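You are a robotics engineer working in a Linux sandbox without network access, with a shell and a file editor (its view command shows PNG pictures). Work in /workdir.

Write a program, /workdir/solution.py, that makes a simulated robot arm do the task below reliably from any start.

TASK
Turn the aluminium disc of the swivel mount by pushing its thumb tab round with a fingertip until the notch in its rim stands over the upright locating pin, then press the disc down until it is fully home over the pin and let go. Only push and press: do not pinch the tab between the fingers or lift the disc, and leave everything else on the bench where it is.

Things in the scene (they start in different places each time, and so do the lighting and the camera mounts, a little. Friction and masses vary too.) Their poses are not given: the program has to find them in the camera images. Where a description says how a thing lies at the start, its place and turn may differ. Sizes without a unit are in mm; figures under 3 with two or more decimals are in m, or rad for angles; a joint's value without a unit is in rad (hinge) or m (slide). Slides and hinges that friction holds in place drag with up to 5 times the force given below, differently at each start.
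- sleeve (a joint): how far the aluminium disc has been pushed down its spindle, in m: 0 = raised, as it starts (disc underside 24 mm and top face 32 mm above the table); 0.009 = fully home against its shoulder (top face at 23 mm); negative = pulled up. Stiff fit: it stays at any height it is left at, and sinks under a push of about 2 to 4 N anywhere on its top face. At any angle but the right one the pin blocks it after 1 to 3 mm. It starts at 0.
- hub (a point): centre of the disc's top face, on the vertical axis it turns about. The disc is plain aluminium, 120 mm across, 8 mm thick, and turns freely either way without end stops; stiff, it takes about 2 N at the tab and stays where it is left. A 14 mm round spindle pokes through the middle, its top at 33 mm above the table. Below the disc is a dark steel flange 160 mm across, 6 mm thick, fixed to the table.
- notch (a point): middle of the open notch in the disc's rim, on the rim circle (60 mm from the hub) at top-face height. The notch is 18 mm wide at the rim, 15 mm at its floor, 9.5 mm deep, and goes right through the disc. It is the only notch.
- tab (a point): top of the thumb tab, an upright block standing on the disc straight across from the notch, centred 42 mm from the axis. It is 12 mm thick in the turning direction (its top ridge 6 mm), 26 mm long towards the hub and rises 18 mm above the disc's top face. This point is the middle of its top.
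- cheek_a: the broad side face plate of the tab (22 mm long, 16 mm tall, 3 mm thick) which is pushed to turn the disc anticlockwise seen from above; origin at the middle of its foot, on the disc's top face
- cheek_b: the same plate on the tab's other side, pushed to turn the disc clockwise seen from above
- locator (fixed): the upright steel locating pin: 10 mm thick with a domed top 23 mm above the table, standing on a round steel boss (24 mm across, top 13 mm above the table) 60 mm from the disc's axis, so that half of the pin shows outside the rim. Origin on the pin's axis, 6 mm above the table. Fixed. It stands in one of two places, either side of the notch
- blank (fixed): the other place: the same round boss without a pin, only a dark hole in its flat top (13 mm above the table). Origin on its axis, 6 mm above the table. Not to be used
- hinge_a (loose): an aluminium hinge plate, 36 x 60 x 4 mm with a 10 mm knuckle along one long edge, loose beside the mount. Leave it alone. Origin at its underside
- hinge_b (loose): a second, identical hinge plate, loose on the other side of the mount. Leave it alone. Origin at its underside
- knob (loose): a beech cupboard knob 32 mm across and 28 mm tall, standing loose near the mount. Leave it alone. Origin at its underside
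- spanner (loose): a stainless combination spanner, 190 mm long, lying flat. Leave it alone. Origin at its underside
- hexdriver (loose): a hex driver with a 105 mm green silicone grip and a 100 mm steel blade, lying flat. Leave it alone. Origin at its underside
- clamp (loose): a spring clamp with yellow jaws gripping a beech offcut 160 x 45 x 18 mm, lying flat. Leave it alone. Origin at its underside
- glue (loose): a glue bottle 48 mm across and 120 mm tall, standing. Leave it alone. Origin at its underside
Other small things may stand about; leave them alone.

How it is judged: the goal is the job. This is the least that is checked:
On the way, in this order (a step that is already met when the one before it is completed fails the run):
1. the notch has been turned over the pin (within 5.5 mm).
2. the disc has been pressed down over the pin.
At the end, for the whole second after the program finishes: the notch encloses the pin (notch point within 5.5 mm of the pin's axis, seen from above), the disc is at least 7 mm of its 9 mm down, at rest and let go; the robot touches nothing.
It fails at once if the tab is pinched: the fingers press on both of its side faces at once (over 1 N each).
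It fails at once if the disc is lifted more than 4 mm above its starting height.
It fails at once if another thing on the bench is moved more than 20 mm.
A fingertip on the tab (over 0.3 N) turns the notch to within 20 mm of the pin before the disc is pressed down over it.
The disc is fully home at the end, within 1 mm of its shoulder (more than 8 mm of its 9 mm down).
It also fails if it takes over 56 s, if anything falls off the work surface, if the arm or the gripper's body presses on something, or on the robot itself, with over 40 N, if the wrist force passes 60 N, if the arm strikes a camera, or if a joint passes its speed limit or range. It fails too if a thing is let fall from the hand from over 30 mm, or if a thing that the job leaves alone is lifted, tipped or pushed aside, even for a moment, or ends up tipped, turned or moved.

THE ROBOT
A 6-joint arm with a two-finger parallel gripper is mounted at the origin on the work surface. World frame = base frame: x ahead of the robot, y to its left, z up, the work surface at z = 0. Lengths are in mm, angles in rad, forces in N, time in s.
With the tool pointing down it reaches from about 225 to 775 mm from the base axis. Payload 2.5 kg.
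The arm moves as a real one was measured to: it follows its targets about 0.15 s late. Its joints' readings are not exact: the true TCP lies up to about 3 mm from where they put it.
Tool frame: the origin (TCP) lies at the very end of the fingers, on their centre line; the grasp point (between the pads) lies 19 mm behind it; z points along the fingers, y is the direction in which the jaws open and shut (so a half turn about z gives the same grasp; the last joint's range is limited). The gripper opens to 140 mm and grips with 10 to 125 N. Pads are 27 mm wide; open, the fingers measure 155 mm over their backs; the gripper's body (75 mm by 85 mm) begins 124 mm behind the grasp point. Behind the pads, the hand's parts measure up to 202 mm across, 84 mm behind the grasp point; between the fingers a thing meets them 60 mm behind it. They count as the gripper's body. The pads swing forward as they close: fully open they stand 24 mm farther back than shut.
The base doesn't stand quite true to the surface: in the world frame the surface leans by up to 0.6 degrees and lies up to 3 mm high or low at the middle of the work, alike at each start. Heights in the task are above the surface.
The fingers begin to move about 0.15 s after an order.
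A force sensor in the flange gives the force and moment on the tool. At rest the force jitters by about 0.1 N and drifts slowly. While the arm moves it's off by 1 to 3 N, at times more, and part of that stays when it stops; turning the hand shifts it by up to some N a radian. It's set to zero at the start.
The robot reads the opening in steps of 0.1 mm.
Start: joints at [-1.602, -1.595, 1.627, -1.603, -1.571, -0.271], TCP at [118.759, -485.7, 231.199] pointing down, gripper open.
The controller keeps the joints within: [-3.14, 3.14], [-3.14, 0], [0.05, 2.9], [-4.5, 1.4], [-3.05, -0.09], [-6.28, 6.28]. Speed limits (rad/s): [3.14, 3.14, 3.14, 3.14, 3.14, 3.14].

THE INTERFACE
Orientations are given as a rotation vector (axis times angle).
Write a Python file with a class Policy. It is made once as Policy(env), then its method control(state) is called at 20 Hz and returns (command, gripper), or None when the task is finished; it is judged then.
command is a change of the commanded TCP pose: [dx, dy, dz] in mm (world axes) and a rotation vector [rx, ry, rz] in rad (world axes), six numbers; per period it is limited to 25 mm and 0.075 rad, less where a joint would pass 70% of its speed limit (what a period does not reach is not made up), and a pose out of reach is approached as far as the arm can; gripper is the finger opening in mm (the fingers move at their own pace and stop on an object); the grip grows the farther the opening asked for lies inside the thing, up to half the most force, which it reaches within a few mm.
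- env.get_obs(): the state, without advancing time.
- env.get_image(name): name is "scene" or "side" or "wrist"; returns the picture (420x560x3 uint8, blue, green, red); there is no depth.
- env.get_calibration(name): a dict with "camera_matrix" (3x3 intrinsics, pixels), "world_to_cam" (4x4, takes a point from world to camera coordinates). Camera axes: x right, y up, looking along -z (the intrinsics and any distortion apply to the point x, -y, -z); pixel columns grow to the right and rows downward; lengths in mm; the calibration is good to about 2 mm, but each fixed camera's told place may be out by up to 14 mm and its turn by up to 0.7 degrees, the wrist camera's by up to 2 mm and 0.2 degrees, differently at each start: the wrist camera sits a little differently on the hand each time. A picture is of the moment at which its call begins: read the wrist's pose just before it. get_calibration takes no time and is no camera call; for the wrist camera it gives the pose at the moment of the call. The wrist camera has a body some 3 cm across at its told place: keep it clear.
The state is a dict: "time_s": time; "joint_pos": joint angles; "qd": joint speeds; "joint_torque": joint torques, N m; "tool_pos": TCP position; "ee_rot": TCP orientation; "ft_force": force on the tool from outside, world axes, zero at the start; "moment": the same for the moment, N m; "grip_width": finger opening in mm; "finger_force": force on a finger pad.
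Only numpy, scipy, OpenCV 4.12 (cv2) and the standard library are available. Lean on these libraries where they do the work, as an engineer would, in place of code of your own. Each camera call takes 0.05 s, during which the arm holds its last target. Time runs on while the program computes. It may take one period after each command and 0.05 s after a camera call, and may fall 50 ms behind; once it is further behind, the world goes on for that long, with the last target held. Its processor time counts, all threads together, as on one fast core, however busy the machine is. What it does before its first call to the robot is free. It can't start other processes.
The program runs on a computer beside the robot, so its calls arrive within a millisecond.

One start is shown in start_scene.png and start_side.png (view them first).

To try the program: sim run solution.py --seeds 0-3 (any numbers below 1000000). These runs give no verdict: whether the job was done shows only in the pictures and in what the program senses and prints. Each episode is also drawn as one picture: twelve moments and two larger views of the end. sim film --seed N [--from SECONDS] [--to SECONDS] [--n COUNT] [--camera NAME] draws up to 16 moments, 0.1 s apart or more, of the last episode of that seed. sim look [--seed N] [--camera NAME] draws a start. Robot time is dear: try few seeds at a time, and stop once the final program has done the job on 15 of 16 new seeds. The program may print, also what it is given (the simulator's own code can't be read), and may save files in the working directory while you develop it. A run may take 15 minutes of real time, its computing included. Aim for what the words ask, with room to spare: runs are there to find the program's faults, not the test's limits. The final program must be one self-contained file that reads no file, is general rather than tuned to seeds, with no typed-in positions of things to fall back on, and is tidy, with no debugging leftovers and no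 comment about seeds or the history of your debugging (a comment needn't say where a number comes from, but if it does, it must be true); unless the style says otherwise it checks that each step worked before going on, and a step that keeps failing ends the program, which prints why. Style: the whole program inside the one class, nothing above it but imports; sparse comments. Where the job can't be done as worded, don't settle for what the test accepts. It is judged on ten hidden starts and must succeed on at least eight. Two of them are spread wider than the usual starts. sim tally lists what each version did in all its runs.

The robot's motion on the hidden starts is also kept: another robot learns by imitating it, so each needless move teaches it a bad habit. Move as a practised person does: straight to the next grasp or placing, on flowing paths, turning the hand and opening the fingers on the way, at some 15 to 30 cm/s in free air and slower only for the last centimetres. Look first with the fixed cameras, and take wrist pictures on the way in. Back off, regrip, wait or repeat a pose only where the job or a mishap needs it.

View /workdir/start_scene.png

View /workdir/start_side.png

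```bash
cd /workdir; ls -la; sim --help; sim run --help; sim look --help; sim film --help; python3 -V; nproc
```

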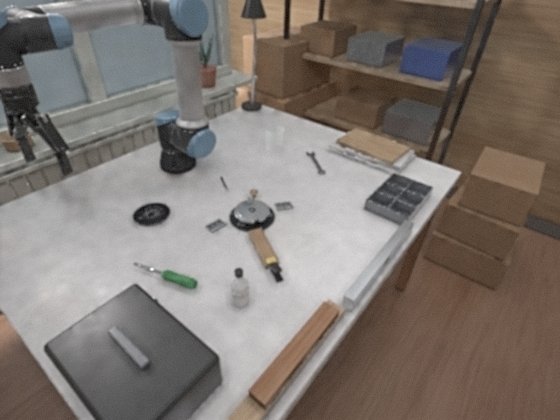

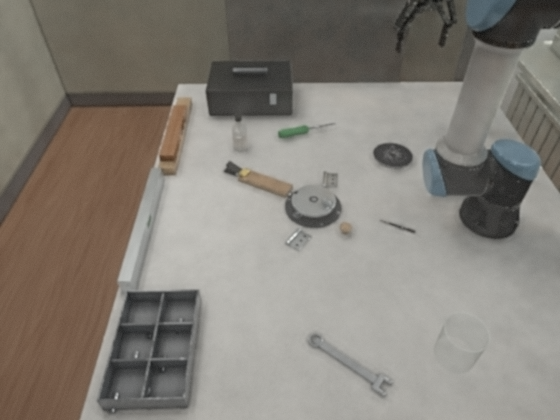

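```text
total 604
drwxr-xr-x  3 agent agent   4096 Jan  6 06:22 .
drwxr-xr-x 23 root  root    4096 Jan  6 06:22 ..
drwxr-xr-x  2 agent agent   4096 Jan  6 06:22 pics
-rw-r--r--  1 agent agent 332981 Jan  1  1970 start_scene.png
-rw-r--r--  1 agent agent 269788 Jan  1  1970 start_side.png
usage: sim [-h] {run,look,film,tally} ...

positional arguments:
  {run,look,film,tally}

options:
  -h, --help            show this help message and exit
usage: sim run [-h] [--seeds SEEDS] [--film] program

positional arguments:
  program

options:
  -h, --help     show this help message and exit
  --seeds SEEDS
  --film
usage: sim look [-h] [--seed SEED] [--camera CAMERA]

options:
  -h, --help       show this help message and exit
  --seed SEED
  --camera CAMERA
usage: sim film [-h] [--seed SEED] [--from START] [--to STOP] [--n N]
                [--camera CAMERA]

options:
  -h, --help       show this help message and exit
  --seed SEED
  --from START
  --to STOP
  --n N
  --camera CAMERA
Python 3.13.15
4
```

```bash
cd /workdir; for s in 0 1 2 3; do sim look --seed $s; done; sim look --seed 0 --camera wrist; ls pics; python3 -c "import matplotlib"; python3 -c "import cv2,scipy;print(cv2.__version__,scipy.__version__)"
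```

```text
picture: /workdir/pics/look_1.png
picture: /workdir/pics/look_2.png
picture: /workdir/pics/look_3.png
picture: /workdir/pics/look_4.png
picture: /workdir/pics/look_5.png
look_1.png
look_2.png
look_3.png
look_4.png
look_5.png
4.12.0 1.16.1
Traceback (most recent call last):
  File "<string>", line 1, in <module>
    import matplotlib
ModuleNotFoundError: No module named 'matplotlib'
```

```bash
cd /workdir; python3 -c "
import cv2,numpy as np
a=[cv2.imread(f'pics/look_{i}.png') for i in range(1,6)]
print([x.shape for x in a])
cv2.imwrite('m.png',np.vstack([np.hstack(a[:2]),np.hstack(a[2:4])]))"
```

View /workdir/m.png

View /workdir/pics/look_5.png

```text
[(420, 560, 3), (420, 560, 3), (420, 560, 3), (420, 560, 3), (420, 560, 3)]
```

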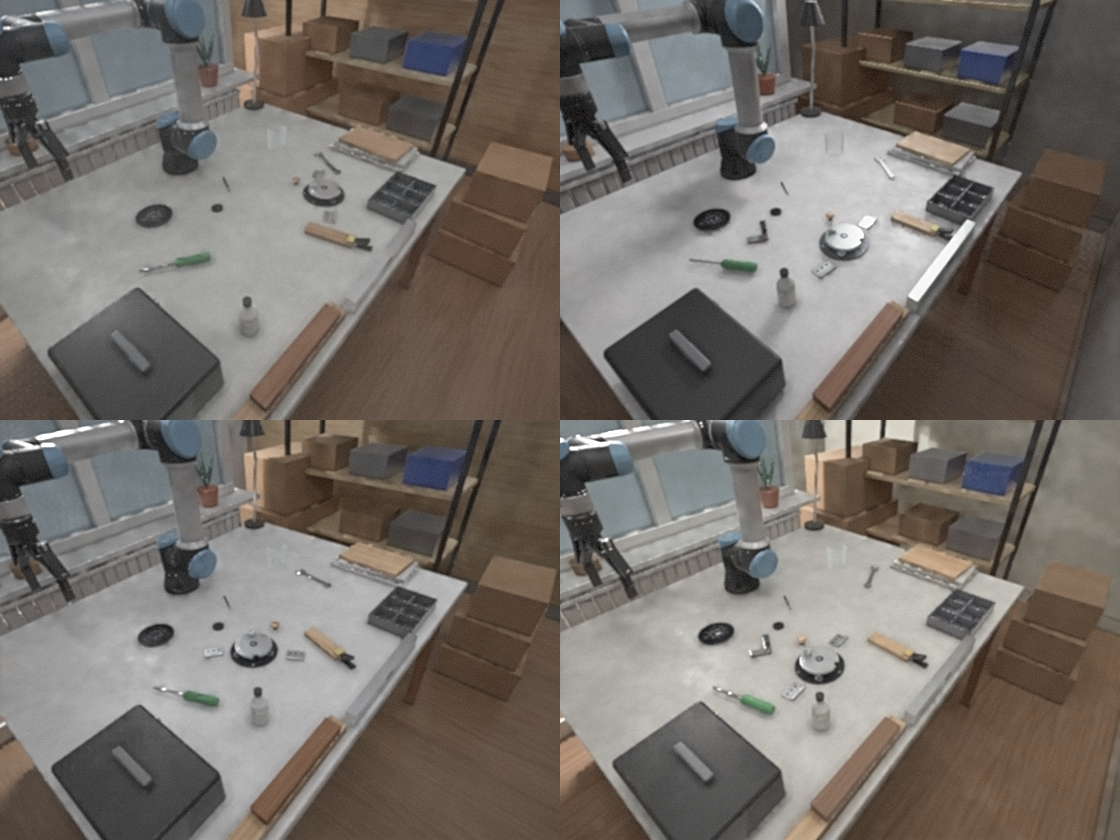

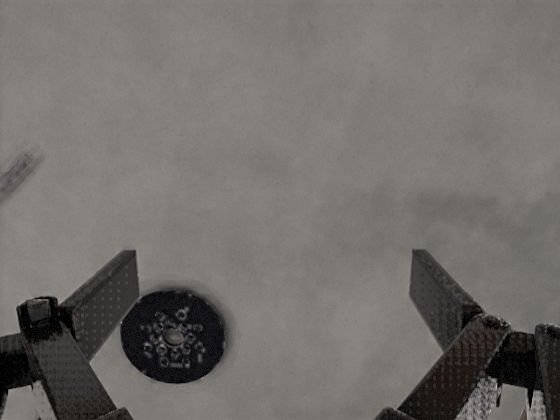

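```bash
cd /workdir; mkdir -p d; cat > probe0.py <<'E'
import numpy as np, pickle, time, os
class Policy:
    def __init__(s, env):
        s.env=env
    def control(s, st):
        e=s.env
        d={'st':st}
        for n in ('scene','side','wrist'):
            d[n]=(e.get_calibration(n), e.get_image(n))
        k=int(time.time()*1000)
        pickle.dump(d,open(f'/workdir/d/f_{k}.pkl','wb'))
        np.set_printoptions(precision=4,suppress=True)
        print(k,st); print({n:d[n][0] for n in ('scene','side','wrist')})
        return None
E
time sim run probe0.py --seeds 0-1; ls d
```

```text
seed 0: ran (1.45 s)
  peaks (forces smoothed over 0.04 s; joint_speed as a share of its limit): {'wrist_N': 0.03, 'joint_speed': 0.0}
  printed:
    1799216663611 {'time_s': 0.0, 'joint_pos': array([-1.6023, -1.5945,  1.6272, -1.6035, -1.5708, -0.2713]), 'qd': array([ 0.0009, -0.0003, -0.0015, -0.0007, -0.0009,  0.0001]), 'joint_torque': array([  0.1708, -22.5451, -23.7117,  -2.656 ,   0.0085,   0.0047]), 'tool_pos': array([ 118.7589, -485.7003,  231.1989]), 'ee_rot': array([ 2.4712, -1.9398, -0.    ]), 'ft_force': array([0., 0., 0.]), 'moment': array([-0.    , -0.0007,  0.0004]), 'finger_force': 0.0, 'grip_width': 140.014}
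    {'scene': {'camera_matrix': array([[342.7884,   0.    , 277.9378],
           [  0.    , 342.7884, 207.1868],
           [  0.    ,   0.    ,   1.    ]]), 'world_to_cam': array([[    0.7779,     0.6284,    -0.0037,  -416.0176],
           [   -0.3837,     0.4795,     0.7892,   156.7591],
           [    0.4977,    -0.6125,     0.6141, -1474.6433],
           [    0.    ,     0.    ,     0.    ,     1.    ]])}, 'side': {'camera_matrix': array([[437.8988,   0.    , 287.3695],
           [  0.    , 437.8988, 201.6563],
           [  0.    ,   0.    ,   1.    ]]), 'world_to_cam': array([[   -0.9997,    -0.0008,     0.0261,   548.2968],
           [    0.0192,    -0.7006,     0.7133,   -57.4426],
           [    0.0178,     0.7135,     0.7004, -1175.7469],
           [    0.    ,     0.    ,     0.    ,     1.    ]])}, 'wrist': {'camera_matrix': array([[413.9799,   0.    , 290.6241],
           [  0.    , 413.9799, 209.9723],
           [  0.    ,   0.    ,   1.    ]]), 'world_to_cam': array([[  -0.9714,   -0.2375,    0.    ,   -8.935 ],
           [   0.23  ,   -0.9408,   -0.2491, -451.5277],
           [   0.0592,   -0.2419,    0.9685, -586.3477],
           [   0.    ,    0.    ,    0.    ,    1.    ]])}}
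seed 1: ran (1.45 s)
  peaks (forces smoothed over 0.04 s; joint_speed as a share of its limit): {'wrist_N': 0.03, 'joint_speed': 0.0}
  printed:
    1799216663845 {'time_s': 0.0, 'joint_pos': array([-1.6023, -1.5945,  1.6272, -1.6035, -1.5708, -0.2713]), 'qd': array([-0.0001,  0.0004, -0.0013, -0.0001,  0.0019,  0.0014]), 'joint_torque': array([  0.1734, -22.5607, -23.7059,  -2.6543,   0.0216,   0.011 ]), 'tool_pos': array([ 118.7589, -485.7003,  231.1989]), 'ee_rot': array([ 2.4712, -1.9398, -0.    ]), 'ft_force': array([0., 0., 0.]), 'moment': array([0.0078, 0.0052, 0.003 ]), 'finger_force': 0.0, 'grip_width': 140.014}
    {'scene': {'camera_matrix': array([[342.7884,   0.    , 277.9378],
           [  0.    , 342.7884, 207.1868],
           [  0.    ,   0.    ,   1.    ]]), 'world_to_cam': array([[    0.7833,     0.6217,     0.0035,  -423.9975],
           [   -0.3689,     0.4602,     0.8076,   160.1585],
           [    0.5005,    -0.6338,     0.5898, -1464.5952],
           [    0.    ,     0.    ,     0.    ,     1.    ]])}, 'side': {'camera_matrix': array([[437.8988,   0.    , 287.3695],
           [  0.    , 437.8988, 201.6563],
           [  0.    ,   0.    ,   1.    ]]), 'world_to_cam': array([[   -0.9993,     0.0365,    -0.0078,   546.2438],
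           [   -0.0312,    -0.7011,     0.7123,   -29.5555],
           [    0.0206,     0.7121,     0.7018, -1198.778 ],
           [    0.    ,     0.    ,     0.    ,     1.    ]])}, 'wrist': {'camera_matrix': array([[413.9799,   0.    , 290.6241],
           [  0.    , 413.9799, 209.9723],
           [  0.    ,   0.    ,   1.    ]]), 'world_to_cam': array([[  -0.9714,   -0.2375,    0.    ,   -8.9356],
           [   0.23  ,   -0.9408,   -0.2491, -451.5276],
           [   0.0592,   -0.2419,    0.9685, -586.348 ],
           [   0.    ,    0.    ,    0.    ,    1.    ]])}}
2 run
f_1799216663611.pkl
f_1799216663845.pkl

real	0m10.974s
user	0m0.072s
sys	0m0.024s
```

```bash
cd /workdir; cat > a.py <<'E'
import pickle,glob,numpy as np,cv2
from scipy.spatial.transform import Rotation as R
np.set_printoptions(precision=3,suppress=True)
rows=[]
for f in sorted(glob.glob('d/f_*')):
    d=pickle.load(open(f,'rb'));st=d['st']
    T=np.eye(4);T[:3,:3]=R.from_rotvec(st['ee_rot']).as_matrix();T[:3,3]=st['tool_pos']
    print(T)
    for n in('scene','side','wrist'):print(n,np.linalg.inv(d[n][0]['world_to_cam'])[:3,3])
    print(np.linalg.inv(T)@np.linalg.inv(d['wrist'][0]['world_to_cam']))
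    r=[]
    for n in('scene','side'):
        c,im=d[n]
        X,Y=np.meshgrid(np.arange(150,850,1.),np.arange(400,-400,-1.))
        P=np.stack([X,Y,X*0+6,X*0+1],-1)@c['world_to_cam'].T
        p=(P[...,:3]*[1,-1,-1])@c['camera_matrix'].T
        p=(p[...,:2]/p[...,2:]).astype('f4')
        r.append(cv2.remap(im,p,None,cv2.INTER_CUBIC))
    rows.append(np.hstack(r))
cv2.imwrite('m.png',np.vstack(rows))
E
python3 a.py
```

View /workdir/m.png

```text
[[   0.238   -0.971   -0.     118.759]
 [  -0.971   -0.238   -0.    -485.7  ]
 [   0.       0.      -1.     231.199]
 [   0.       0.       0.       1.   ]]
scene [1117.701 -716.928  780.368]
side [570.082 799.076 850.173]
wrist [ 129.878 -568.771  455.403]
[[   0.       0.968    0.249   83.335]
 [   1.       0.      -0.       8.93 ]
 [  -0.       0.249   -0.968 -224.203]
 [   0.       0.       0.       1.   ]]
[[   0.238   -0.971   -0.     118.759]
 [  -0.971   -0.238   -0.    -485.7  ]
 [   0.       0.      -1.     231.199]
 [   0.       0.       0.       1.   ]]
scene [1124.135 -738.384  735.916]
side [569.598 812.958 866.592]
wrist [ 129.878 -568.771  455.403]
[[   0.       0.968    0.249   83.336]
 [   1.      -0.      -0.       8.93 ]
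 [  -0.       0.249   -0.968 -224.204]
 [   0.       0.       0.       1.   ]]
```

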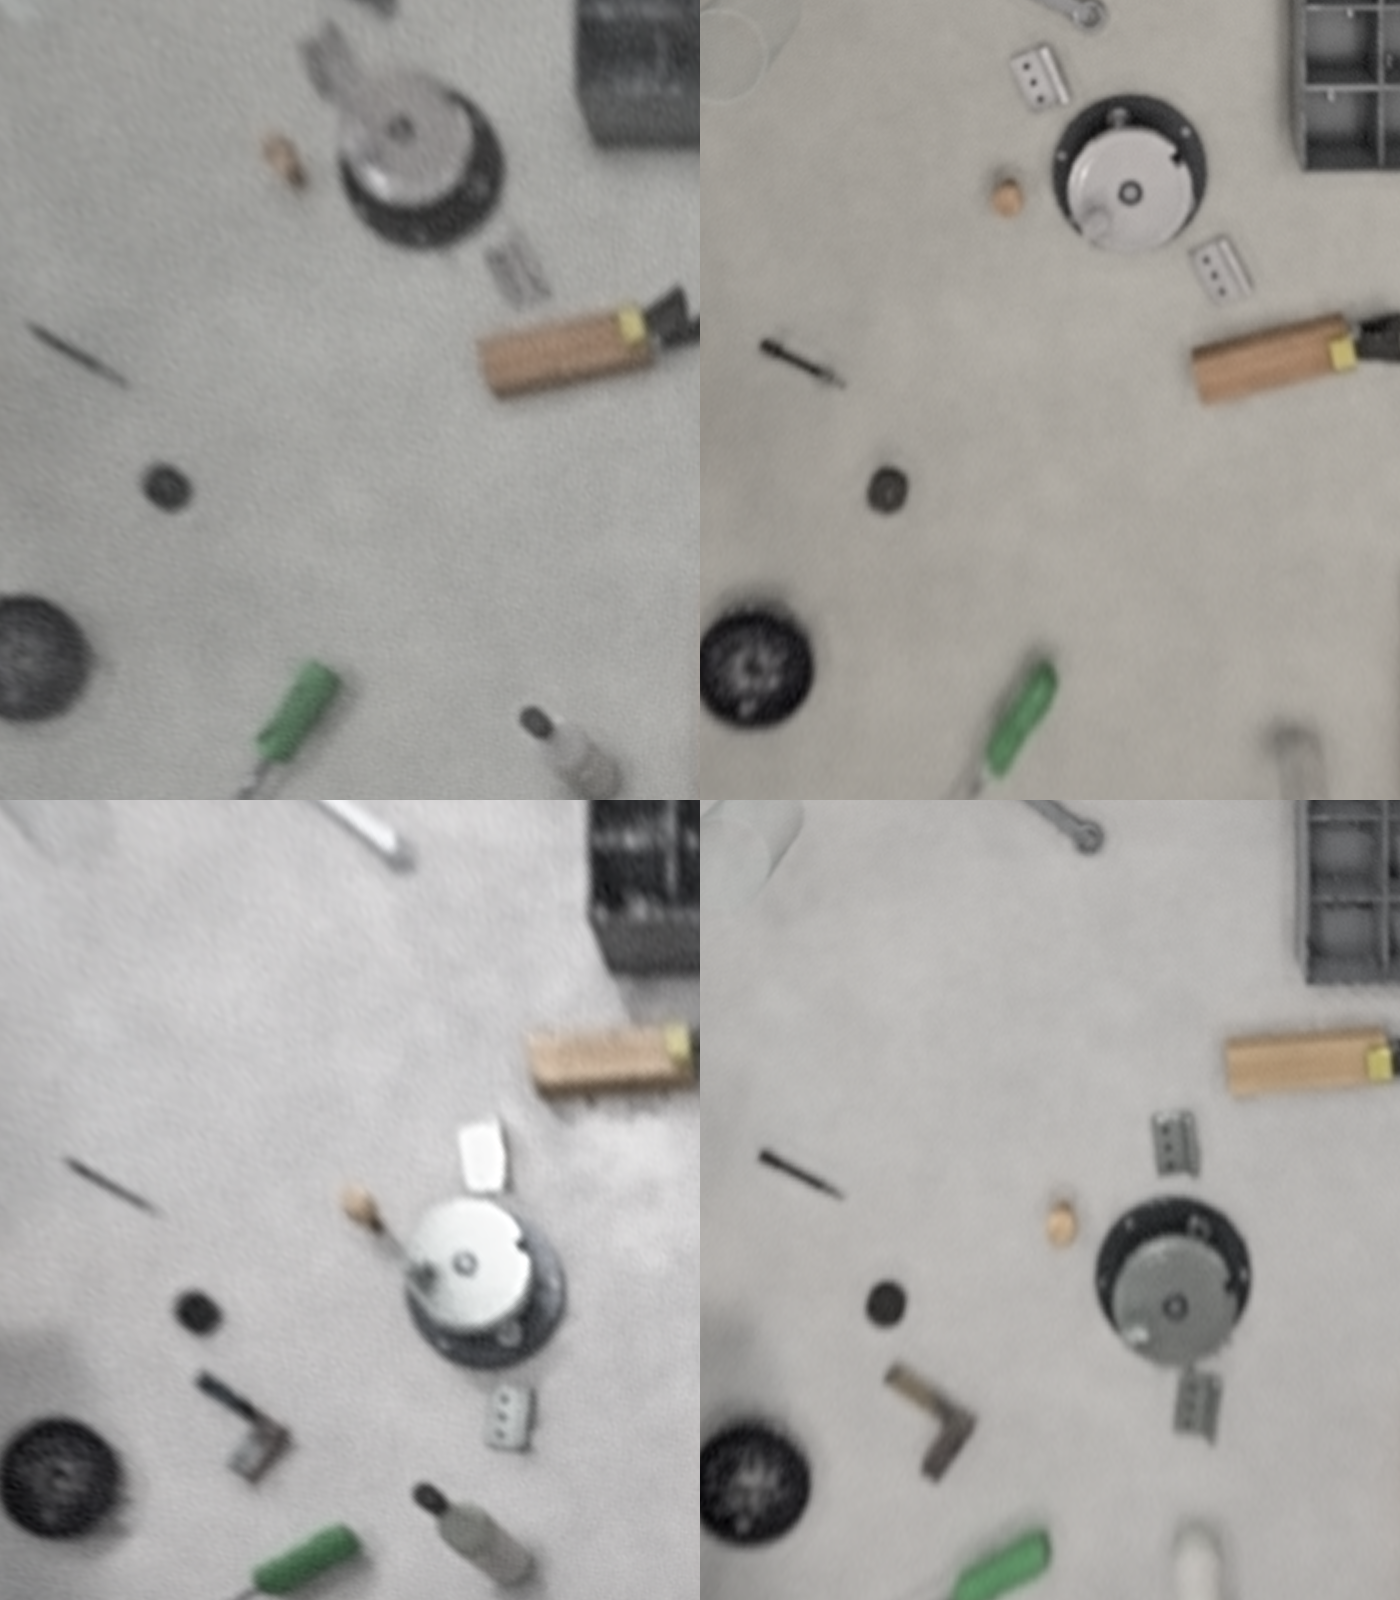

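```bash
cd /workdir; mkdir -p L; time (for s in $(seq 0 35); do for c in scene side; do p=$(sim look --seed $s --camera $c | awk '{print $2}'); mv $p L/${s}_$c.png; done; done); cat > a2.py <<'E'
import pickle,glob,numpy as np,cv2
d=pickle.load(open(sorted(glob.glob('d/f_*'))[0],'rb'))
ims=[]
for s in range(36):
    c=d['side'][0]; im=cv2.imread(f'L/{s}_side.png')
    X,Y=np.meshgrid(np.arange(250,850,2.),np.arange(350,-350,-2.))
    P=np.stack([X,Y,X*0+6,X*0+1],-1)@c['world_to_cam'].T
    p=(P[...,:3]*[1,-1,-1])@c['camera_matrix'].T
    p=(p[...,:2]/p[...,2:]).astype('f4')
    r=cv2.remap(im,p,None,cv2.INTER_CUBIC);cv2.putText(r,str(s),(5,20),0,.6,(0,0,255),2);ims.append(r)
cv2.imwrite('m.png',np.vstack([np.hstack(ims[i:i+6]) for i in range(0,36,6)]))
E
python3 a2.py
```

View /workdir/m.png

```text

real	4m52.003s
user	0m5.593s
sys	0m2.717s
```

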